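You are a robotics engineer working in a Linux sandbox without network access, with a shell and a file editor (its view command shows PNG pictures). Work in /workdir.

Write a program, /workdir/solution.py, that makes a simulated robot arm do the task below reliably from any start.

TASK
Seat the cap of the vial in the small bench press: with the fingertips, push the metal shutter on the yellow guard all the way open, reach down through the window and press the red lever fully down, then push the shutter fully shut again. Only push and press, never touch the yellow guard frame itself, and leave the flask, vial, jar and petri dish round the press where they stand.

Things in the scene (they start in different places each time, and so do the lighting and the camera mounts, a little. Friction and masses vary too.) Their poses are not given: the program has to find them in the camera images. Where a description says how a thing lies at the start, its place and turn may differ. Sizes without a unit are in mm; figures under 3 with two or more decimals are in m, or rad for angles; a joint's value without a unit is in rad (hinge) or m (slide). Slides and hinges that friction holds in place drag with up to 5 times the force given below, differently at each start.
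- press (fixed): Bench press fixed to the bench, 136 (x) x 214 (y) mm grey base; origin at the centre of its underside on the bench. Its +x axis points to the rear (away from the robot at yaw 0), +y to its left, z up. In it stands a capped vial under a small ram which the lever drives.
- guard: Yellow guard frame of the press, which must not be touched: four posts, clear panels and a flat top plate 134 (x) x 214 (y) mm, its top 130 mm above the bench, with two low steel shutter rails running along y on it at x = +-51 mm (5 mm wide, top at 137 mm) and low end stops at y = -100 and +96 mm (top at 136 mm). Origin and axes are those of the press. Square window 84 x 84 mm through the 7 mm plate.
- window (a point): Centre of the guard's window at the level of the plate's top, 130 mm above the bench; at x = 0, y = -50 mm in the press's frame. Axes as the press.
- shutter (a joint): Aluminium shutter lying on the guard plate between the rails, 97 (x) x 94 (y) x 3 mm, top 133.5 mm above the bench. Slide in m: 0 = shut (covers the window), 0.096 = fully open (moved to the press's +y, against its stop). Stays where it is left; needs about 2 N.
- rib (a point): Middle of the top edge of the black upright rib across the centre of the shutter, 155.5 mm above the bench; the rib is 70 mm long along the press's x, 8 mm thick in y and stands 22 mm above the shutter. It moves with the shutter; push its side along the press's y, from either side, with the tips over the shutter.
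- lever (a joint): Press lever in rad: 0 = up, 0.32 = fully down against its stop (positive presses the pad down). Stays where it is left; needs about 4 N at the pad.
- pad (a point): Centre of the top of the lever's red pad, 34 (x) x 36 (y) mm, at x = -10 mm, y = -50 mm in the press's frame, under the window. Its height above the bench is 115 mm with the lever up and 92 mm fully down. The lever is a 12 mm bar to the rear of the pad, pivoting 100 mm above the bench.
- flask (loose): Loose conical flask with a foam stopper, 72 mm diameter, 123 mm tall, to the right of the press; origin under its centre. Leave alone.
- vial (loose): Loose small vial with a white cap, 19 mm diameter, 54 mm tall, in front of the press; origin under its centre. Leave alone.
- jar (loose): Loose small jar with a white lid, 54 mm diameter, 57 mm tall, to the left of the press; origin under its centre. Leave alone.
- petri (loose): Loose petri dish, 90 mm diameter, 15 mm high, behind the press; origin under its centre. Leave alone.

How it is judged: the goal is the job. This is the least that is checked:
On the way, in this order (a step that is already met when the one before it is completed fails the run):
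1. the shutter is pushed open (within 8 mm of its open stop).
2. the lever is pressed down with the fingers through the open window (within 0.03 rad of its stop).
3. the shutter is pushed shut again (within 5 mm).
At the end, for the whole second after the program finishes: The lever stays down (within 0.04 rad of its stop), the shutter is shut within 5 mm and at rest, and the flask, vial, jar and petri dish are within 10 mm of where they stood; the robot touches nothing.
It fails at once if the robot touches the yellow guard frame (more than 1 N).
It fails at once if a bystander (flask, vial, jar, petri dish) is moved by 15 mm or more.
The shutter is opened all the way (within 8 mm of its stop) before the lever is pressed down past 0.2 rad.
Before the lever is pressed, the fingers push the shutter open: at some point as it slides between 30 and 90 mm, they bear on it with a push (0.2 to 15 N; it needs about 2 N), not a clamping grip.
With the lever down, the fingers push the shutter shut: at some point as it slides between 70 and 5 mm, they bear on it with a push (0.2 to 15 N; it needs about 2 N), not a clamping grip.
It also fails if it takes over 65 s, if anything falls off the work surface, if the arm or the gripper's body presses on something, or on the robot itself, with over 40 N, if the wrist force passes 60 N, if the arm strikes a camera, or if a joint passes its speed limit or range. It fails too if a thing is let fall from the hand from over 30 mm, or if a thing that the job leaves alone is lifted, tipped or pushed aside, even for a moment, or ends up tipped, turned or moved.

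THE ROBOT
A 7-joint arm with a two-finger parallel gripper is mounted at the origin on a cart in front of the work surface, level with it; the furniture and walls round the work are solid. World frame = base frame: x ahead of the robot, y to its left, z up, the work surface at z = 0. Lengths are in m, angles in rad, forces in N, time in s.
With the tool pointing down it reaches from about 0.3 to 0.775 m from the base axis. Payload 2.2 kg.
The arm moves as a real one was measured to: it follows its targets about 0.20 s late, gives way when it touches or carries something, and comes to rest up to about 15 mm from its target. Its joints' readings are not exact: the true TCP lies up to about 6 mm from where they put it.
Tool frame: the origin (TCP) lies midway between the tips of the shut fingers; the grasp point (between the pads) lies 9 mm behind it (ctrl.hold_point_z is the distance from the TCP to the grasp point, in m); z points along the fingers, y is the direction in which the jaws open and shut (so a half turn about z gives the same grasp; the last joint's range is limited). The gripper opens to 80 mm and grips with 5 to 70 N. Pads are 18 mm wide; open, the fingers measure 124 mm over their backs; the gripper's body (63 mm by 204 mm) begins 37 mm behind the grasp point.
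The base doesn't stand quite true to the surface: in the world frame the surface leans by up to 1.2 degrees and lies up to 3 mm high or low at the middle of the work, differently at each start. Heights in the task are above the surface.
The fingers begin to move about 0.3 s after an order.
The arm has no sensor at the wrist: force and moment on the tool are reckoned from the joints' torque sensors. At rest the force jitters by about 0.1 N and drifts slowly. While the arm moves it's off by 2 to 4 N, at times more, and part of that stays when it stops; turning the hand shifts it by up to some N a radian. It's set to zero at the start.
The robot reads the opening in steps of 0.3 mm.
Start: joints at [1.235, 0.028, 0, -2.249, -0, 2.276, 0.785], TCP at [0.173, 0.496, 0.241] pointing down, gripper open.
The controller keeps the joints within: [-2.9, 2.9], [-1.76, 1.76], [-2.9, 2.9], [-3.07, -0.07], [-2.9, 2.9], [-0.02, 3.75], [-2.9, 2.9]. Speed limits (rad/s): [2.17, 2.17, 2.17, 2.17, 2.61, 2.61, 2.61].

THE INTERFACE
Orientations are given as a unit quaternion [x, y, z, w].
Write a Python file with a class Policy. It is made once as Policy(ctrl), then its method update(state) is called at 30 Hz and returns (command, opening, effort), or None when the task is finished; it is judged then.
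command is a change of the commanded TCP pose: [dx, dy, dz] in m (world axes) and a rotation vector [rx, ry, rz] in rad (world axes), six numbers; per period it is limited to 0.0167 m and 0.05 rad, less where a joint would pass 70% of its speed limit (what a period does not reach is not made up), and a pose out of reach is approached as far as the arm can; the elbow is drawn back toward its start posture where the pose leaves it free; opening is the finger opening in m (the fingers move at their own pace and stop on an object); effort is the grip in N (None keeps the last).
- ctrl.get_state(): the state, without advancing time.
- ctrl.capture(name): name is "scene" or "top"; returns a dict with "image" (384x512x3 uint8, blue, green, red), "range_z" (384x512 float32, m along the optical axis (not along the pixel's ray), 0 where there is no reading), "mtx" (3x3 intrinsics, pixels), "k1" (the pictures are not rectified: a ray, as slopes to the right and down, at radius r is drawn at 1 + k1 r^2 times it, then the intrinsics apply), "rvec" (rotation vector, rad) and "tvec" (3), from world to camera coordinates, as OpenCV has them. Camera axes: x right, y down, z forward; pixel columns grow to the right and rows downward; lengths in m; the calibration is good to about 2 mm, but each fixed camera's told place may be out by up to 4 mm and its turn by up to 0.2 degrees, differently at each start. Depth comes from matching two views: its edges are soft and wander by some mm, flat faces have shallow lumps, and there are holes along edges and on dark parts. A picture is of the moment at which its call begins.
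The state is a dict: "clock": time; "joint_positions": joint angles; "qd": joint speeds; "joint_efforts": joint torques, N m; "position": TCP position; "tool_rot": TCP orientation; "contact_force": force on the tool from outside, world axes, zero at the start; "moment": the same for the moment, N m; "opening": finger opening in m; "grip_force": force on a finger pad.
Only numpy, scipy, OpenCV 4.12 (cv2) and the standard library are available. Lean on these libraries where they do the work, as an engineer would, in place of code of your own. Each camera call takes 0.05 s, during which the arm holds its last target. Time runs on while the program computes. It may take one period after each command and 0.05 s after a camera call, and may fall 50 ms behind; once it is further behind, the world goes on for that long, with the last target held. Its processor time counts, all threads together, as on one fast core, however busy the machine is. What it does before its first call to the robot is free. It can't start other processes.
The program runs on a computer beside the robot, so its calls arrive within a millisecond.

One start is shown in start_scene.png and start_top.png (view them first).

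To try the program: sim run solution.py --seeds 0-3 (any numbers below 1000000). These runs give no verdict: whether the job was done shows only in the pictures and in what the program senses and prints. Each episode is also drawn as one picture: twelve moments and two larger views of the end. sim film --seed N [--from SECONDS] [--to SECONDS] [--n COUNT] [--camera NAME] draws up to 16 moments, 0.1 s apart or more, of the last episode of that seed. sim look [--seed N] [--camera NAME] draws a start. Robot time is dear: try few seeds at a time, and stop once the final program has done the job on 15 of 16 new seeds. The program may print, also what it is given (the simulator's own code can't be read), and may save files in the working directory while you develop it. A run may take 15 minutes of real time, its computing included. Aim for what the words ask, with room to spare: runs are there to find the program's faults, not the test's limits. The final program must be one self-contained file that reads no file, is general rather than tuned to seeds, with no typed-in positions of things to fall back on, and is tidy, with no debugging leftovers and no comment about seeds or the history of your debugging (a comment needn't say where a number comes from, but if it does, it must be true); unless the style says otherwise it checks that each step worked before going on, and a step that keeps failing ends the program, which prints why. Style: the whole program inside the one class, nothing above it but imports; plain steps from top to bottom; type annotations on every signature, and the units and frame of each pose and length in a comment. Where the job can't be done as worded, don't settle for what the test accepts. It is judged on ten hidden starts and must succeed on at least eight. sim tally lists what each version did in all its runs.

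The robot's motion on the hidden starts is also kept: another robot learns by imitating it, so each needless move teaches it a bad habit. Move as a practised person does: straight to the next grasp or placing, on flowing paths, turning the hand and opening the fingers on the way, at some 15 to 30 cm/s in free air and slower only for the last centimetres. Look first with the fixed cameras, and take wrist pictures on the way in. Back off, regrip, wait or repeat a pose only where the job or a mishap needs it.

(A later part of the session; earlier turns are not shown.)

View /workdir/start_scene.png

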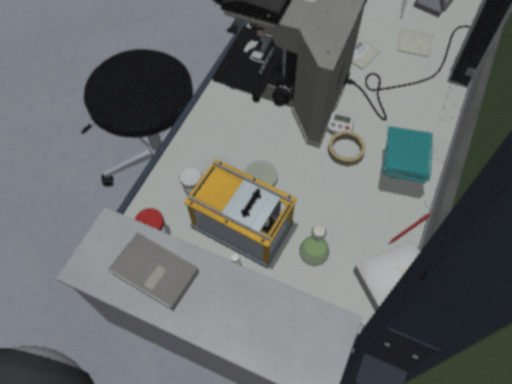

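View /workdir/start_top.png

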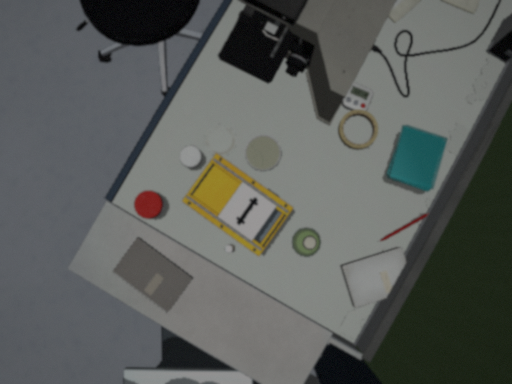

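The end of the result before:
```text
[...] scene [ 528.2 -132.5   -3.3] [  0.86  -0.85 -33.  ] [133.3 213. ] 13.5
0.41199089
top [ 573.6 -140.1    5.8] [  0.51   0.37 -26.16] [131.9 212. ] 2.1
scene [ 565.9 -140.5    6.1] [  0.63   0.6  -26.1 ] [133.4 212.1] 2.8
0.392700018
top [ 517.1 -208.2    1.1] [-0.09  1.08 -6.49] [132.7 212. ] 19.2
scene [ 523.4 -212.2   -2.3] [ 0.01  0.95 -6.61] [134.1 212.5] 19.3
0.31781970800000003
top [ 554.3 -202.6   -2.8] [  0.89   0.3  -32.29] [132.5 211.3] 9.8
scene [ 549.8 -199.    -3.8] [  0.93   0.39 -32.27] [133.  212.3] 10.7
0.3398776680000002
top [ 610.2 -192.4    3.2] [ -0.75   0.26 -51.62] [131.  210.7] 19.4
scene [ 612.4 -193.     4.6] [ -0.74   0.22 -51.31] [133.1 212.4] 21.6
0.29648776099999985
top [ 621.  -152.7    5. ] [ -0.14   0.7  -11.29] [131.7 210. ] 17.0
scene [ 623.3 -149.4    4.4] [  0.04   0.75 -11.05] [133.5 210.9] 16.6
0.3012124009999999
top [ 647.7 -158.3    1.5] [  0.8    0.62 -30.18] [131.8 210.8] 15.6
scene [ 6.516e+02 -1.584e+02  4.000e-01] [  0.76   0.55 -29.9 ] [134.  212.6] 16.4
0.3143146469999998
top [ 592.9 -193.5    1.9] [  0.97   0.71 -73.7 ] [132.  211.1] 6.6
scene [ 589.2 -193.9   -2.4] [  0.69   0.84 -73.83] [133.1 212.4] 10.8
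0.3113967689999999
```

```bash
cd /workdir; sim run exp.py --seeds 0; ls pics data; cat > dump.py <<'E'
import pickle,sys,numpy as np
np.set_printoptions(linewidth=220,suppress=True,precision=1,floatmode='fixed',formatter={'float':lambda x:'%6.1f'%x})
d=pickle.load(open(sys.argv[1],'rb'));st=int(sys.argv[2]) if len(sys.argv)>2 else 3
for l in d['log'][::st]:
    if len(sys.argv)>3 and l['tag'] not in sys.argv[3:]:continue
    print('%5.2f %-6s'%(l['clock'],l['tag'][:6]),'ref',l['ref']*1e3,'tcp',l['tcp']*1e3,'trim',l['trim']*1e3,'f',l['f'],'rerr',l['rerr']*1e3)
E
python3 dump.py $(ls -t data/e*|head -1) 4
```

```text
seed 0: ran (24.57 s)
  peaks (forces smoothed over 0.04 s; joint_speed as a share of its limit): {'wrist_N': 34.28, 'joint_speed': 0.3}
  printed:
    top [ 573.5 -140.2    5.6] [  0.52   0.36 -26.13] [131.7 212. ] 2.0
    scene [ 565.8 -140.7    6.1] [  0.63   0.6  -26.08] [133.2 212.4] 2.8
    open [1.000e-01 3.340e+01 1.418e+02] [ -0.   60.7 143. ] [ -6.12717055 -12.06015628   1.03563444]
    press [ -6.8 -49.9  94.9] [ -4.  -50.   59.7] [-22.23118081  -3.60002353  25.84971079]
    shut [  0.3 -38.2 143.6] [  0.  -65.3 143. ] [ 2.91944397 13.02621268 -2.85507132]
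    file 5696
seed 0 drawn, picture: /workdir/pics/film_9_0.png
1 run
data:
e5696.pkl
g0.pkl
g1.pkl
g2.pkl
g3.pkl
g4.pkl
g5.pkl
g6.pkl
g7.pkl

pics:
film_9_0.png
look_1.png
 0.00 appr   ref [-638.0  398.8  225.6] tcp [-638.0  398.8  225.6] trim [   0.0    0.0    0.0] f [   0.0    0.0    0.0] rerr [   0.0    0.0    0.0]
 0.23 appr   ref [-634.2  396.0  225.6] tcp [-638.0  398.9  225.6] trim [   0.0   -0.0    0.0] f [  -0.0   -0.2   -0.0] rerr [  -0.0   -0.0    0.7]
 0.37 appr   ref [-622.6  387.4  225.7] tcp [-637.7  398.6  225.3] trim [   0.1   -0.0    0.0] f [  -0.9   -0.5    0.1] rerr [  -0.9   -0.3    1.9]
 0.50 appr   ref [-603.4  373.1  225.8] tcp [-633.0  396.1  222.7] trim [   0.7   -0.7    0.5] f [  -0.6   -0.1   -1.2] rerr [  -7.4   -1.3   -2.9]
 0.63 appr   ref [-576.7  353.2  226.0] tcp [-619.0  388.3  219.8] trim [   2.0   -2.3    1.8] f [  -1.6    1.3   -1.0] rerr [ -18.2   -2.5   -6.6]
 0.77 appr   ref [-547.8  331.7  226.2] tcp [-594.8  374.2  219.4] trim [   3.2   -4.7    3.6] f [  -3.0    1.9    0.9] rerr [ -25.8   -1.0   -7.6]
 0.90 appr   ref [-518.9  310.2  226.4] tcp [-563.2  354.2  221.6] trim [   3.8   -7.4    5.0] f [  -0.4    1.6   -1.1] rerr [ -25.8    2.5   -7.9]
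 1.03 appr   ref [-490.0  288.7  226.6] tcp [-530.1  330.3  224.9] trim [   3.3  -10.0    5.7] f [  -1.5    0.4   -0.2] rerr [ -21.0    4.1   -6.1]
 1.17 appr   ref [-461.1  267.2  226.8] tcp [-499.5  304.6  227.6] trim [   2.1  -11.8    5.6] f [  -1.6    0.6   -0.4] rerr [ -15.0    4.8   -2.3]
 1.30 appr   ref [-432.3  245.7  227.0] tcp [-471.2  278.8  229.0] trim [   0.8  -12.5    5.1] f [  -1.6    0.5   -0.4] rerr [  -9.2    5.2    2.4]
 1.43 appr   ref [-403.4  224.2  227.2] tcp [-444.0  254.0  229.5] trim [  -0.0  -12.1    4.4] f [  -1.4   -0.1   -0.1] rerr [  -4.1    5.5    6.8]
 1.57 appr   ref [-374.5  202.7  227.4] tcp [-416.9  230.5  229.5] trim [  -0.5  -11.1    3.8] f [  -2.4    0.1   -1.6] rerr [   0.6    5.7   10.0]
 1.70 appr   ref [-345.6  181.2  227.6] tcp [-389.5  208.3  229.5] trim [  -0.4   -9.8    3.2] f [  -1.5   -1.1   -0.4] rerr [   5.1    5.5   12.1]
 1.83 appr   ref [-316.7  159.7  227.8] tcp [-361.8  186.8  229.5] trim [  -0.1   -8.4    2.6] f [  -2.2    0.6   -1.1] rerr [   9.1    5.1   13.1]
 1.97 appr   ref [-287.9  138.3  228.0] tcp [-334.0  165.7  229.4] trim [   0.5   -7.1    2.1] f [  -0.7    1.7   -0.7] rerr [  12.3    4.6   13.4]
 2.10 appr   ref [-259.0  116.8  228.2] tcp [-308.2  143.6  228.5] trim [   1.8   -5.7    1.9] f [  -1.2   -0.7   -1.8] rerr [  17.9    4.6   13.6]
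 2.23 appr   ref [-230.1   95.3  228.4] tcp [-282.5  121.9  229.5] trim [   3.9   -4.2    1.6] f [  -2.2    0.4   -0.9] rerr [  25.7    3.5   13.2]
 2.37 appr   ref [-201.2   73.8  228.6] tcp [-254.7  101.5  231.4] trim [   6.5   -2.9    1.0] f [  -0.5   -1.2   -1.7] rerr [  30.2    0.2   12.7]
 2.50 appr   ref [-172.3   52.3  228.8] tcp [-224.7   80.7  232.7] trim [   9.1   -1.8   -0.0] f [  -0.3    0.8   -1.6] rerr [  25.2   -7.1   13.9]
 2.63 appr   ref [-143.5   30.8  229.0] tcp [-194.0   59.4  233.0] trim [  11.2   -0.8   -1.2] f [   1.6    0.4   -0.7] rerr [  13.1  -14.1   15.5]
 2.77 appr   ref [-114.6    9.3  229.2] tcp [-164.0   39.1  232.7] trim [  12.9   -0.0   -2.2] f [  -1.7    1.0   -1.4] rerr [   7.1  -13.4   13.4]
 2.90 appr   ref [ -85.7  -12.2  229.4] tcp [-133.8   19.3  232.2] trim [  14.3    0.4   -3.1] f [   0.3    0.5   -0.9] rerr [   5.8  -12.7    9.6]
 3.03 appr   ref [ -56.8  -33.7  229.6] tcp [-102.9   -0.8  231.5] trim [  15.3    0.3   -3.8] f [   0.5    2.4   -0.6] rerr [   5.7  -16.2    5.5]
 3.17 appr   ref [ -31.1  -52.8  228.0] tcp [ -72.0  -21.9  230.8] trim [  15.7    0.0   -4.2] f [   0.6    2.0   -1.2] rerr [   3.3  -21.6    1.7]
 3.30 appr   ref [ -13.0  -66.3  222.2] tcp [ -43.1  -44.3  229.8] trim [  15.7   -0.0   -4.4] f [  -1.2   -0.2   -2.9] rerr [  -3.1  -20.3   -2.1]
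 3.43 appr   ref [  -2.7  -74.0  212.0] tcp [ -19.2  -62.6  226.5] trim [  15.5    0.4   -4.6] f [  -1.2   -0.7   -1.6] rerr [ -10.2  -15.6   -2.9]
 3.57 appr   ref [   0.0  -76.0  198.8] tcp [  -2.5  -73.5  218.0] trim [  14.6    1.1   -4.8] f [  -0.4   -1.1    0.3] rerr [ -15.8   -8.4   -1.1]
 3.70 appr   ref [   0.0  -76.0  188.3] tcp [   5.3  -77.6  204.3] trim [  13.1    1.7   -4.6] f [   0.6    0.2   -1.1] rerr [ -19.2    6.0    1.6]
 3.83 appr   ref [   0.0  -76.0  182.0] tcp [   5.9  -76.9  189.8] trim [  11.5    2.1   -4.0] f [  -0.6   -0.3   -0.3] rerr [ -19.7   24.5    3.8]
 3.97 appr   ref [   0.0  -76.0  180.0] tcp [   6.3  -75.1  180.0] trim [   9.9    2.0   -2.9] f [  -1.2    0.2   -1.9] rerr [ -18.5   29.3    5.5]
 4.10 down   ref [   0.0  -76.0  179.0] tcp [   7.7  -74.3  176.4] trim [   8.0    1.6   -1.7] f [  -0.7    0.6   -1.3] rerr [ -14.6   25.4    6.2]
 4.23 down   ref [   0.0  -76.0  174.6] tcp [   9.4  -74.6  175.6] trim [   5.7    1.2   -0.6] f [   1.1    0.3   -0.4] rerr [  -9.3   18.5    4.6]
 4.37 down   ref [   0.0  -76.0  167.0] tcp [   9.9  -75.3  173.1] trim [   3.0    0.9    0.5] f [  -1.2   -1.4   -2.4] rerr [  -4.7   12.3    2.4]
 4.50 down   ref [   0.0  -76.0  159.0] tcp [   8.3  -75.6  168.0] trim [   0.6    0.8    1.4] f [   0.4   -0.9    0.4] rerr [  -0.7    7.9    0.9]
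 4.63 down   ref [   0.0  -76.0  151.0] tcp [   5.3  -75.5  161.6] trim [  -1.1    0.7    2.0] f [  -1.8   -0.2   -0.7] rerr [   2.9    4.9    0.3]
 4.77 down   ref [   0.0  -76.0  145.2] tcp [   2.1  -75.1  155.3] trim [  -2.0    0.5    2.1] f [  -0.4   -0.2   -1.3] rerr [   6.3    2.4    0.1]
 4.90 down   ref [   0.0  -76.0  143.0] tcp [  -0.7  -74.7  149.9] trim [  -2.1    0.2    1.6] f [  -1.0    0.5   -1.4] rerr [   9.7    0.5   -0.1]
 5.03 down   ref [  -0.0  -76.0  143.0] tcp [  -2.5  -74.4  146.5] trim [  -1.6   -0.1    0.9] f [  -0.1    0.1    0.3] rerr [  13.2   -0.8   -0.6]
 5.17 down   ref [  -0.0  -76.0  143.0] tcp [  -2.8  -74.2  145.0] trim [  -0.8   -0.6    0.3] f [  -0.9   -1.8    0.7] rerr [  16.6   -1.6   -1.3]
 5.30 down   ref [  -0.0  -76.0  143.0] tcp [  -2.5  -74.5  144.5] trim [  -0.1   -1.0   -0.2] f [  -0.2    0.2   -0.5] rerr [  16.9   -2.3    1.5]
 5.43 down   ref [  -0.0  -76.0  143.0] tcp [  -2.4  -75.2  144.1] trim [   0.5   -1.3   -0.5] f [   0.3   -1.2   -0.4] rerr [  14.4   -2.1    6.9]
 5.57 open   ref [  -0.0  -69.3  143.0] tcp [  -2.5  -75.8  143.6] trim [   1.2   -1.3   -0.7] f [  -0.1   -0.5   -1.0] rerr [  11.5   -1.6   12.3]
 5.70 open   ref [  -0.0  -62.6  143.0] tcp [  -2.7  -74.0  143.1] trim [   1.9   -1.3   -0.8] f [   0.7   -1.2   -2.3] rerr [   8.5   -0.9   12.8]
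 5.83 open   ref [  -0.0  -56.0  143.0] tcp [  -3.3  -67.8  142.6] trim [   2.7   -1.3   -0.8] f [  -0.5    1.4   -1.5] rerr [   5.7   -0.3   11.4]
 5.97 open   ref [  -0.0  -49.3  143.0] tcp [  -3.8  -61.6  142.3] trim [   3.7   -1.3   -0.6] f [  -0.4   -4.9    0.5] rerr [   1.7   -0.5    8.6]
 6.10 open   ref [  -0.0  -42.6  143.0] tcp [  -3.7  -61.3  142.3] trim [   4.7   -1.3   -0.4] f [  -4.7   -3.4    0.7] rerr [  -4.7   -0.7    3.9]
 6.23 open   ref [  -0.0  -36.0  143.0] tcp [  -3.7  -58.4  142.4] trim [   5.6   -1.3   -0.2] f [  -2.4   -6.4    0.0] rerr [  -6.4   -1.0    2.0]
 6.37 open   ref [  -0.0  -29.3  143.0] tcp [  -3.7  -52.2  142.4] trim [   6.6   -1.3   -0.1] f [  -2.0   -4.5    0.5] rerr [  -5.7   -1.5    1.5]
 6.50 open   ref [  -0.0  -22.6  143.0] tcp [  -3.6  -44.9  142.4] trim [   7.6   -1.3    0.1] f [  -4.6   -6.2    1.1] rerr [  -4.1   -2.1    1.7]
 6.63 open   ref [  -0.0  -16.0  143.0] tcp [  -3.6  -37.9  142.4] trim [   8.6   -1.3    0.2] f [  -5.4   -4.4    1.2] rerr [  -2.5   -2.8    1.8]
 6.77 open   ref [  -0.0   -9.3  143.0] tcp [  -3.5  -31.2  142.4] trim [   9.5   -1.3    0.4] f [  -6.3   -6.2   -0.5] rerr [  -1.1   -3.0    1.9]
 6.90 open   ref [  -0.0   -2.6  143.0] tcp [  -3.4  -24.8  142.3] trim [  10.5   -1.3    0.6] f [  -5.3   -5.1    4.1] rerr [  -0.4   -1.8    1.5]
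 7.03 open   ref [  -0.0    4.0  143.0] tcp [  -2.5  -18.6  142.1] trim [  11.2   -1.3    0.8] f [  -4.3   -5.9   -1.4] rerr [  -0.0   -0.9    1.0]
 7.17 open   ref [  -0.0   10.7  143.0] tcp [  -1.6  -12.3  141.9] trim [  11.7   -1.3    1.1] f [  -4.9   -3.8    1.2] rerr [   0.2    0.2    0.6]
 7.30 open   ref [  -0.0   17.4  143.0] tcp [  -0.9   -6.1  141.8] trim [  12.0   -1.3    1.4] f [  -3.6   -7.3   -0.7] rerr [   0.4    1.2    0.1]
 7.43 open   ref [  -0.0   24.0  143.0] tcp [  -0.3    0.0  141.7] trim [  12.2   -1.3    1.7] f [  -3.3   -6.2   -0.9] rerr [   0.7    2.1   -0.2]
 7.57 open   ref [  -0.0   30.7  143.0] tcp [   0.0    6.1  141.6] trim [  12.2   -1.3    2.1] f [  -5.3   -4.1    0.1] rerr [   0.9    2.7   -0.5]
 7.70 open   ref [  -0.0   37.4  143.0] tcp [   0.1   12.4  141.6] trim [  12.2   -1.3    2.4] f [  -5.1   -4.1   -1.3] rerr [   0.6    3.2   -0.6]
 7.83 open   ref [  -0.0   44.0  143.0] tcp [   0.1   19.1  141.7] trim [  12.1   -1.3    2.8] f [  -5.1   -4.6    0.6] rerr [   0.2    3.0   -0.4]
 7.97 open   ref [  -0.0   50.7  143.0] tcp [   0.1   25.8  141.7] trim [  12.1   -1.3    3.2] f [  -5.3   -6.3   -0.2] rerr [  -0.2    2.5   -0.2]
 8.10 open   ref [  -0.0   57.4  143.0] tcp [   0.1   32.5  141.7] trim [  12.1   -1.3    3.5] f [  -4.8   -3.5   -1.3] rerr [  -0.6    2.2   -0.0]
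 8.23 open   ref [  -0.0   60.7  143.0] tcp [   0.1   33.4  141.7] trim [  12.1   -1.3    3.8] f [  -6.2  -10.5   -0.1] rerr [  -7.0    4.3   -0.9]
 8.37 open   ref [  -0.0   60.7  143.0] tcp [   0.1   33.4  141.8] trim [  12.1   -1.3    4.2] f [  -6.4  -11.9    0.9] rerr [ -10.6    6.1   -2.0]
 8.50 open   ref [  -0.0   60.7  143.0] tcp [   0.1   33.4  141.8] trim [  12.0   -1.3    4.5] f [  -6.8  -11.7    1.1] rerr [ -11.2    6.2   -2.1]
 8.63 open   ref [  -0.0   60.7  143.0] tcp [   0.1   33.4  141.8] trim [  12.0   -1.3    4.8] f [  -6.9  -12.1    1.0] rerr [ -11.1    6.2   -2.1]
 8.87 towin  ref [  -0.0   59.8  143.1] tcp [   0.1   33.5  141.8] trim [  12.0    0.7    5.2] f [  -6.9  -12.2    1.1] rerr [ -11.1    6.2   -2.1]
 9.00 towin  ref [  -0.3   52.7  143.5] tcp [   0.1   33.5  141.8] trim [  12.0    3.4    5.5] f [  -6.8  -13.0    1.3] rerr [ -11.1    6.2   -2.1]
 9.13 towin  ref [  -0.8   38.8  144.4] tcp [   0.1   33.3  141.7] trim [  11.9    6.0    5.9] f [  -7.3  -10.9    1.0] rerr [ -11.0    6.3   -2.4]
 9.27 towin  ref [  -1.4   22.8  145.4] tcp [   0.2   33.0  141.7] trim [  11.8    8.7    6.4] f [  -4.6   -4.3    1.2] rerr [  -9.4    6.7   -3.4]
 9.40 towin  ref [  -1.9    6.8  146.4] tcp [   3.7   32.2  143.5] trim [  11.0    9.8    6.9] f [  -1.2   -0.7   -1.7] rerr [  -4.2   -4.2   -6.8]
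 9.53 towin  ref [  -2.5   -9.1  147.4] tcp [   7.6   25.4  145.8] trim [   9.0    7.7    7.0] f [   0.4    0.9   -0.3] rerr [  -1.6  -12.2  -11.4]
 9.67 towin  ref [  -3.1  -25.1  148.4] tcp [  11.1   10.8  147.7] trim [   6.3    5.1    6.8] f [  -0.2   -1.2    0.9] rerr [  -1.0  -14.6  -11.2]
 9.80 towin  ref [  -3.6  -39.9  148.8] tcp [  11.5   -8.4  148.5] trim [   3.6    2.5    6.6] f [   1.4    1.4    0.6] rerr [  -0.9  -12.1   -9.5]
 9.93 towin  ref [  -3.9  -48.3  145.6] tcp [   9.1  -27.7  149.0] trim [   1.0    0.8    6.6] f [  -1.5   -1.4   -0.9] rerr [   0.1   -7.0   -7.3]
10.07 towin  ref [  -4.0  -50.0  138.5] tcp [   5.4  -43.1  148.6] trim [  -1.6   -0.1    6.5] f [   1.1   -0.2   -0.7] rerr [   1.2   -1.5   -5.4]
10.20 towin  ref [  -4.0  -50.0  131.3] tcp [   1.6  -50.9  145.2] trim [  -3.5   -0.1    5.9] f [  -1.1   -1.8   -2.0] rerr [   2.1    0.6   -3.3]
10.33 towin  ref [  -4.0  -50.0  127.6] tcp [  -2.8  -52.1  139.3] trim [  -4.3    0.4    4.8] f [  -0.4    0.7   -0.2] rerr [   1.8    1.1   -0.8]
10.47 towin  ref [  -4.0  -50.0  127.0] tcp [  -6.5  -51.9  134.5] trim [  -4.0    0.9    3.4] f [   0.0    2.1   -1.6] rerr [   1.8    0.9    0.5]
10.60 towin  ref [  -4.0  -50.0  127.0] tcp [  -8.3  -51.1  132.0] trim [  -2.9    1.3    2.0] f [  -0.2    0.1    0.2] rerr [   2.2    0.1    2.1]
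10.73 towin  ref [  -4.0  -50.0  127.0] tcp [  -8.3  -50.4  131.0] trim [  -1.8    1.5    0.8] f [  -0.4    0.1    0.6] rerr [   2.6   -1.0    3.3]
10.87 towin  ref [  -4.0  -50.0  127.0] tcp [  -8.2  -50.0  129.9] trim [  -0.6    1.5   -0.0] f [  -1.5    0.3    1.4] rerr [   2.7   -1.6    4.0]
11.00 press  ref [  -4.0  -50.0  125.7] tcp [  -8.2  -49.8  128.7] trim [   0.5    1.5   -0.4] f [  -0.2    1.0   -2.1] rerr [   2.7   -1.5    4.3]
11.13 press  ref [  -4.0  -50.0  123.0] tcp [  -8.2  -49.7  127.5] trim [   1.6    1.4   -0.4] f [  -1.1   -1.0   -1.3] rerr [   2.6   -1.3    4.5]
11.27 press  ref [  -4.0  -50.0  120.3] tcp [  -8.1  -49.6  125.6] trim [   2.7    1.3   -0.4] f [  -2.5   -1.2   -1.2] rerr [   2.6   -1.3    4.5]
11.40 press  ref [  -4.0  -50.0  117.7] tcp [  -8.1  -49.9  122.8] trim [   3.8    1.2   -0.4] f [  -1.0    0.3   -0.6] rerr [   2.6   -0.9    4.1]
11.53 press  ref [  -4.0  -50.0  115.0] tcp [  -7.8  -50.1  119.9] trim [   4.8    1.2   -0.4] f [  -0.8    1.2    0.6] rerr [   2.7   -0.4    3.6]
11.67 press  ref [  -4.0  -50.0  112.3] tcp [  -7.0  -50.1  117.3] trim [   5.7    1.3   -0.4] f [  -0.4    0.1   -0.9] rerr [   2.8   -0.1    3.3]
11.80 press  ref [  -4.0  -50.0  109.7] tcp [  -6.1  -50.1  114.7] trim [   6.4    1.3   -0.4] f [   0.9    1.6   -1.2] rerr [   2.9    0.0    3.1]
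11.93 press  ref [  -4.0  -50.0  107.0] tcp [  -5.9  -50.1  113.2] trim [   6.9    1.3   -0.4] f [  -1.7    1.0    2.1] rerr [   3.0    1.0    3.1]
12.07 press  ref [  -4.0  -50.0  104.3] tcp [  -5.9  -50.1  113.2] trim [   7.4    1.3   -0.4] f [  -1.6    0.3    2.7] rerr [   3.3    1.1    3.0]
12.20 press  ref [  -4.0  -50.0  101.7] tcp [  -6.0  -50.1  112.5] trim [   7.9    1.4   -0.4] f [  -2.9    0.7    2.9] rerr [   3.5    1.9    2.9]
12.33 press  ref [  -4.0  -50.0   99.0] tcp [  -6.4  -50.1  110.6] trim [   8.5    1.4   -0.4] f [  -5.5    0.7    5.3] rerr [   3.4    3.6    2.9]
12.47 press  ref [  -4.0  -50.0   96.3] tcp [  -6.8  -50.0  107.8] trim [   9.2    1.4   -0.4] f [  -4.0    0.4    3.7] rerr [   3.2    5.6    3.0]
12.60 press  ref [  -4.0  -50.0   93.7] tcp [  -7.1  -50.0  104.5] trim [  10.0    1.4   -0.4] f [  -4.5    1.0    3.8] rerr [   3.0    7.0    3.1]
12.73 press  ref [  -4.0  -50.0   91.0] tcp [  -7.3  -50.0  101.1] trim [  10.9    1.4   -0.4] f [  -5.7    0.1    3.7] rerr [   2.7    7.7    3.2]
12.87 press  ref [  -4.0  -50.0   88.3] tcp [  -7.3  -50.0   97.8] trim [  11.7    1.4   -0.4] f [  -4.7   -1.1    3.7] rerr [   2.6    7.4    3.3]
13.00 press  ref [  -4.0  -50.0   85.7] tcp [  -7.1  -50.0   95.7] trim [  12.6    1.4   -0.4] f [  -7.9   -1.3    8.7] rerr [   2.5    6.9    3.4]
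13.13 press  ref [  -4.0  -50.0   83.0] tcp [  -7.0  -50.0   95.7] trim [  13.4    1.4   -0.4] f [  -8.2   -1.3    8.9] rerr [   2.6    6.8    3.3]
13.27 press  ref [  -4.0  -50.0   80.3] tcp [  -7.1  -50.0   95.7] trim [  14.2    1.4   -0.4] f [  -8.4   -1.6    9.5] rerr [   2.7    6.9    3.2]
13.40 press  ref [  -4.0  -50.0   77.7] tcp [  -7.0  -50.0   95.5] trim [  15.0    1.4   -0.4] f [ -11.2   -2.0   11.5] rerr [   2.8    6.8    2.6]
13.53 press  ref [  -4.0  -50.0   75.0] tcp [  -7.0  -49.9   95.4] trim [  15.8    1.4   -0.4] f [ -13.6   -1.1   13.2] rerr [   2.8    6.6    1.5]
13.67 press  ref [  -4.0  -50.0   72.3] tcp [  -7.0  -49.9   95.3] trim [  16.6    1.3   -0.4] f [ -14.0   -1.9   14.8] rerr [   2.8    6.4    0.3]
13.80 press  ref [  -4.0  -50.0   69.7] tcp [  -6.9  -49.9   95.2] trim [  17.4    1.3   -0.4] f [ -14.5   -1.7   16.4] rerr [   2.8    6.3   -0.8]
13.93 press  ref [  -4.0  -50.0   67.0] tcp [  -6.9  -49.9   95.1] trim [  18.2    1.3   -0.4] f [ -16.8   -1.8   18.5] rerr [   2.8    6.2   -1.5]
14.07 press  ref [  -4.0  -50.0   64.3] tcp [  -6.9  -49.9   95.0] trim [  19.0    1.2   -0.4] f [ -18.6   -1.5   20.2] rerr [   2.9    6.0   -2.0]
14.20 press  ref [  -4.0  -50.0   61.7] tcp [  -6.9  -49.9   95.0] trim [  19.7    1.2   -0.4] f [ -19.8   -1.7   22.0] rerr [   2.8    5.9   -2.2]
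14.33 press  ref [  -4.0  -50.0   59.7] tcp [  -6.9  -49.9   94.9] trim [  20.5    1.2   -0.4] f [ -21.2   -2.1   23.7] rerr [   2.2    5.8   -2.0]
14.47 press  ref [  -4.0  -50.0   59.7] tcp [  -6.8  -49.9   94.9] trim [  21.2    1.1   -0.4] f [ -21.5   -2.4   24.9] rerr [   1.4    5.6   -1.6]
14.60 press  ref [  -4.0  -50.0   59.7] tcp [  -6.8  -49.9   94.9] trim [  22.0    1.1   -0.4] f [ -21.9   -2.6   24.7] rerr [   0.7    5.4   -1.1]
14.73 press  ref [  -4.0  -50.0   59.7] tcp [  -6.8  -49.9   94.9] trim [  22.7    1.1   -0.4] f [ -22.3   -2.4   24.4] rerr [   0.1    5.3   -0.7]
14.97 up     ref [  -4.0  -50.0   59.9] tcp [  -6.8  -49.9   94.9] trim [  23.5    1.1   -1.7] f [ -22.4   -2.4   24.5] rerr [  -0.4    5.1   -0.2]
15.10 up     ref [  -4.0  -50.0   65.2] tcp [  -6.8  -49.9   94.8] trim [  24.2    1.0   -4.4] f [ -23.1   -2.6   25.7] rerr [  -0.4    5.0   -0.1]
15.23 up     ref [  -4.0  -50.0   77.7] tcp [  -6.8  -49.9   94.8] trim [  24.9    1.0   -7.0] f [ -23.1   -3.0   25.8] rerr [  -0.5    5.0   -0.0]
15.37 up     ref [  -4.0  -50.0   93.7] tcp [  -6.7  -49.9   95.0] trim [  25.7    1.0   -9.7] f [ -22.2   -2.9   20.9] rerr [  -0.5    4.7    0.2]
15.50 up     ref [  -4.0  -50.0  109.7] tcp [  -6.6  -49.9   95.4] trim [  26.4    0.9  -12.3] f [ -21.3   -3.2   14.1] rerr [  -0.5    4.1    0.6]
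15.63 up     ref [  -4.0  -50.0  125.7] tcp [  -6.4  -49.9   95.8] trim [  27.0    0.9  -12.3] f [ -17.5   -2.0    6.7] rerr [  -0.5    3.4    0.8]
15.77 up     ref [  -4.0  -50.0  141.7] tcp [   1.6  -49.3  101.8] trim [  26.7    0.8   -9.7] f [  -2.2   -0.6   -3.1] rerr [   0.9  -14.1    1.5]
15.90 up     ref [  -4.0  -50.0  157.7] tcp [  17.1  -48.4  115.6] trim [  24.1    0.5   -7.0] f [  -0.1    0.7   -1.3] rerr [   4.7  -45.6    0.4]
16.03 up     ref [  -3.9  -47.6  171.8] tcp [  22.5  -48.2  129.9] trim [  21.4   -0.0   -4.4] f [   1.4    1.1   -1.5] rerr [   5.9  -49.4   -0.3]
16.17 up     ref [  -3.6  -36.7  179.0] tcp [  22.2  -47.7  147.1] trim [  18.7   -0.5   -1.7] f [   0.7    1.1   -1.5] rerr [   6.1  -40.3    0.2]
16.30 up     ref [  -3.0  -17.9  180.0] tcp [  19.9  -43.4  163.7] trim [  16.1   -0.8    1.0] f [   0.2   -1.6   -1.0] rerr [   7.4  -30.0   -0.0]
16.43 up     ref [  -2.3    2.1  180.0] tcp [  16.8  -31.6  174.0] trim [  13.4   -0.2    3.2] f [   1.0   -0.3    1.1] rerr [   8.9  -20.6   -0.6]
16.57 up     ref [  -1.7   22.0  180.0] tcp [  13.3  -12.0  177.6] trim [  10.7    1.0    4.1] f [  -0.9    0.3   -1.5] rerr [   8.4  -11.7    0.6]
16.70 up     ref [  -1.0   42.0  180.0] tcp [   9.0   10.6  179.6] trim [   8.1    1.7    4.4] f [  -2.2    1.3   -0.5] rerr [   6.6   -5.3    2.4]
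16.83 up     ref [  -0.4   60.6  179.4] tcp [   4.8   32.4  182.1] trim [   6.0    1.7    4.1] f [  -1.0    0.7    0.8] rerr [   4.7   -2.2    3.2]
16.97 up     ref [  -0.1   71.0  175.6] tcp [   1.7   52.1  183.6] trim [   5.0    1.6    3.2] f [  -1.3    0.4    0.2] rerr [   3.2   -1.2    2.9]
17.10 up     ref [   0.0   73.0  168.4] tcp [  -0.1   67.4  182.1] trim [   4.7    1.6    2.1] f [   0.5    0.4   -2.2] rerr [   1.7   -0.6    2.3]
17.23 up     ref [   0.0   73.0  160.4] tcp [  -1.7   74.2  176.3] trim [   5.0    1.3    1.1] f [  -0.1   -0.3    0.3] rerr [  -1.7    6.3    1.2]
17.37 up     ref [   0.0   73.0  152.4] tcp [  -2.9   74.2  167.8] trim [   5.7    0.9    0.1] f [   1.2   -0.9   -0.6] rerr [  -5.6   17.8   -0.7]
17.50 up     ref [   0.0   73.0  146.0] tcp [  -2.3   73.9  158.8] trim [   6.4    0.6   -0.7] f [   0.2   -1.6   -2.2] rerr [  -6.1   20.6   -1.7]
17.63 up     ref [   0.0   73.0  143.2] tcp [  -0.7   73.6  150.2] trim [   6.8    0.4   -1.2] f [  -1.1   -0.0   -2.4] rerr [  -5.0   17.9   -2.8]
17.77 up     ref [   0.0   73.0  143.0] tcp [   1.0   73.4  143.8] trim [   6.7    0.3   -1.3] f [  -1.7    0.5   -1.5] rerr [  -3.7   14.1   -3.9]
17.90 up     ref [   0.0   73.0  143.0] tcp [   2.2   73.4  141.1] trim [   6.2    0.2   -0.9] f [  -0.1    1.1   -2.6] rerr [  -2.4   10.2   -4.6]
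18.03 up     ref [   0.0   73.0  143.0] tcp [   3.1   73.5  141.2] trim [   5.5    0.1   -0.4] f [   1.5    1.0    1.1] rerr [  -1.1    6.2   -4.9]
18.17 up     ref [   0.0   73.0  143.0] tcp [   3.7   73.6  141.4] trim [   4.5   -0.1    0.1] f [   0.7    1.6   -1.0] rerr [  -0.3    3.5   -4.9]
18.30 shut   ref [   0.0   68.0  143.0] tcp [   4.0   73.8  141.5] trim [   3.5   -0.1    0.5] f [   0.9   -0.1   -1.0] rerr [   0.1    2.0   -4.9]
18.43 shut   ref [   0.0   61.3  143.0] tcp [   4.4   72.8  141.5] trim [   2.3   -0.1    0.9] f [   0.3   -0.8    1.2] rerr [  -0.4    1.0   -6.4]
18.57 shut   ref [   0.0   54.7  143.0] tcp [   5.0   68.5  140.3] trim [   1.1   -0.1    1.5] f [   0.2    1.3   -0.5] rerr [  -2.8    0.0  -12.5]
18.70 shut   ref [   0.0   48.0  143.0] tcp [   5.1   62.9  138.6] trim [  -0.3   -0.1    2.5] f [   0.1   -0.7   -2.0] rerr [  -6.2   -0.4  -17.2]
18.83 shut   ref [   0.0   41.3  143.0] tcp [   4.7   58.3  138.3] trim [  -1.6   -0.1    3.7] f [   1.3    5.0   -3.5] rerr [  -7.1   -2.8  -13.3]
18.97 shut   ref [   0.0   34.7  143.0] tcp [   4.7   57.6  138.2] trim [  -2.9   -0.1    5.0] f [   4.3    5.0   -3.3] rerr [  -5.3   -8.5   -3.8]
19.10 shut   ref [   0.0   28.0  143.0] tcp [   4.6   53.7  138.3] trim [  -4.1   -0.1    6.3] f [   2.0    7.3   -3.1] rerr [  -4.9  -10.3    2.2]
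19.23 shut   ref [   0.0   21.3  143.0] tcp [   4.3   46.4  138.6] trim [  -5.3   -0.1    7.5] f [   1.7    5.9   -4.1] rerr [  -5.7   -9.0    3.9]
19.37 shut   ref [   0.0   14.7  143.0] tcp [   3.7   38.6  139.4] trim [  -6.3   -0.1    8.5] f [   1.8    3.4   -6.2] rerr [  -6.9   -7.5    4.2]
19.50 shut   ref [   0.0    8.0  143.0] tcp [   2.8   31.3  140.5] trim [  -7.2   -0.1    9.3] f [   2.6    6.3   -4.9] rerr [  -8.1   -6.4    4.5]
19.63 shut   ref [   0.0    1.3  143.0] tcp [   1.9   24.4  141.6] trim [  -7.8   -0.1    9.8] f [   1.6    6.3   -3.3] rerr [  -8.9   -5.5    4.7]
19.77 shut   ref [   0.0   -5.3  143.0] tcp [   1.2   17.7  142.5] trim [  -8.2   -0.1   10.0] f [   2.4    5.7   -4.5] rerr [  -7.8   -4.1    4.1]
19.90 shut   ref [   0.0  -12.0  143.0] tcp [   0.8   10.9  143.0] trim [  -8.4   -0.1   10.0] f [   4.0    6.0   -3.1] rerr [  -5.9   -2.3    3.4]
20.03 shut   ref [   0.0  -18.7  143.0] tcp [   0.5    4.1  143.3] trim [  -8.6   -0.1   10.0] f [   1.7    6.0   -3.7] rerr [  -4.1   -0.6    2.8]
20.17 shut   ref [   0.0  -25.3  143.0] tcp [   0.3   -2.7  143.5] trim [  -8.7   -0.1    9.9] f [   3.2    5.2   -3.5] rerr [  -2.6    0.9    2.3]
20.30 shut   ref [   0.0  -32.0  143.0] tcp [   0.3   -9.3  143.6] trim [  -8.7   -0.1    9.7] f [   2.6    6.0   -2.7] rerr [  -1.6    1.3    1.9]
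20.43 shut   ref [   0.0  -38.7  143.0] tcp [   0.3  -16.0  143.6] trim [  -8.8   -0.1    9.6] f [   5.4    5.8   -5.0] rerr [  -0.8    1.3    1.5]
20.57 shut   ref [   0.0  -45.3  143.0] tcp [   0.3  -22.7  143.6] trim [  -8.9   -0.1    9.4] f [   2.6    6.1   -3.9] rerr [  -0.3    1.1    1.3]
20.70 shut   ref [   0.0  -52.0  143.0] tcp [   0.3  -29.3  143.6] trim [  -9.0   -0.1    9.3] f [   3.0    6.2   -3.6] rerr [  -0.0    0.8    1.1]
20.83 shut   ref [   0.0  -58.7  143.0] tcp [   0.3  -36.0  143.6] trim [  -9.0   -0.1    9.1] f [   4.6    4.4   -3.1] rerr [   0.1    0.6    0.8]
20.97 shut   ref [   0.0  -65.3  143.0] tcp [   0.3  -38.0  143.6] trim [  -9.1   -0.1    9.0] f [   2.1    9.7   -4.8] rerr [   4.9   -0.5    2.4]
21.10 shut   ref [   0.0  -65.3  143.0] tcp [   0.3  -38.2  143.6] trim [  -9.2   -0.1    8.8] f [   2.6   12.4   -4.4] rerr [   7.9   -1.8    4.2]
21.23 shut   ref [   0.0  -65.3  143.0] tcp [   0.3  -38.2  143.6] trim [  -9.3   -0.1    8.6] f [   2.7   12.4   -3.7] rerr [   8.8   -2.3    4.5]
21.37 shut   ref [   0.0  -65.3  143.0] tcp [   0.3  -38.2  143.7] trim [  -9.3   -0.1    8.5] f [   2.5   12.5   -3.6] rerr [   8.8   -2.3    4.5]
21.50 end    ref [   0.0  -65.3  143.0] tcp [   0.3  -38.2  143.6] trim [  -9.4   -0.8    8.3] f [   2.5   12.6   -3.7] rerr [   8.8   -2.3    4.5]
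21.73 end    ref [   0.0  -62.4  143.5] tcp [   0.3  -38.2  143.6] trim [  -9.5   -3.4    8.1] f [   2.6   13.0   -3.9] rerr [   8.8   -2.3    4.4]
21.87 end    ref [   0.0  -53.7  145.0] tcp [   0.3  -38.2  143.6] trim [  -9.5   -6.1    8.0] f [   2.7   13.2   -3.6] rerr [   8.8   -2.3    4.4]
22.00 end    ref [   0.0  -40.7  147.3] tcp [   0.2  -38.0  143.7] trim [  -9.6   -8.8    8.0] f [   2.5   10.1   -4.1] rerr [   8.9   -2.3    4.7]
22.13 end    ref [   0.0  -30.1  152.2] tcp [   0.2  -37.8  143.8] trim [  -9.7  -11.4    8.4] f [   1.1    5.5   -4.6] rerr [   9.1   -2.5    5.1]
22.27 end    ref [   0.0  -25.3  163.2] tcp [  -0.3  -37.6  145.5] trim [  -9.7  -11.8    9.2] f [  -1.7    1.9   -3.3] rerr [   8.7   -2.8    2.8]
22.40 end    ref [   0.0  -25.0  178.9] tcp [  -1.5  -37.5  153.4] trim [  -9.4   -9.7   10.2] f [  -1.6    0.8   -1.1] rerr [   5.1   -1.6   -0.3]
22.53 end    ref [   0.0  -25.0  192.6] tcp [  -3.3  -36.4  168.0] trim [  -8.7   -7.0   11.0] f [  -0.7   -1.1   -0.9] rerr [   2.7   -1.9   -2.1]
22.67 end    ref [   0.0  -25.0  199.3] tcp [  -4.9  -34.0  185.7] trim [  -7.5   -4.4   11.5] f [   0.8   -0.2   -1.8] rerr [   2.0   -3.3   -2.2]
22.80 end    ref [   0.0  -25.0  200.0] tcp [  -5.4  -31.2  200.4] trim [  -6.1   -2.5   11.0] f [  -1.1    3.3   -0.0] rerr [   2.2   -5.7   -1.7]
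22.93 end    ref [   0.0  -25.0  200.0] tcp [  -5.5  -28.9  206.9] trim [  -4.7   -1.2    9.4] f [  -0.9   -0.0   -1.2] rerr [   2.1   -6.5   -1.3]
23.07 end    ref [   0.0  -25.0  200.0] tcp [  -5.9  -27.7  207.1] trim [  -3.1   -0.4    7.5] f [   0.7   -2.1   -0.2] rerr [   1.3   -4.6   -0.9]
23.20 end    ref [   0.0  -25.0  200.0] tcp [  -6.2  -27.1  206.8] trim [  -1.5    0.2    5.6] f [  -2.1   -0.6   -0.9] rerr [   0.8   -3.5   -0.8]
```

View /workdir/pics/film_9_0.png

```bash
cd /workdir; python3 - <<'E'
import pickle,cv2,numpy as np
d=pickle.load(open('data/e5696.pkl','rb'))
cv2.imwrite('p.png',np.vstack([np.hstack([p[n]['image'] for p in d['pics']]) for n in('top','scene')]))
E
```

View /workdir/p.png

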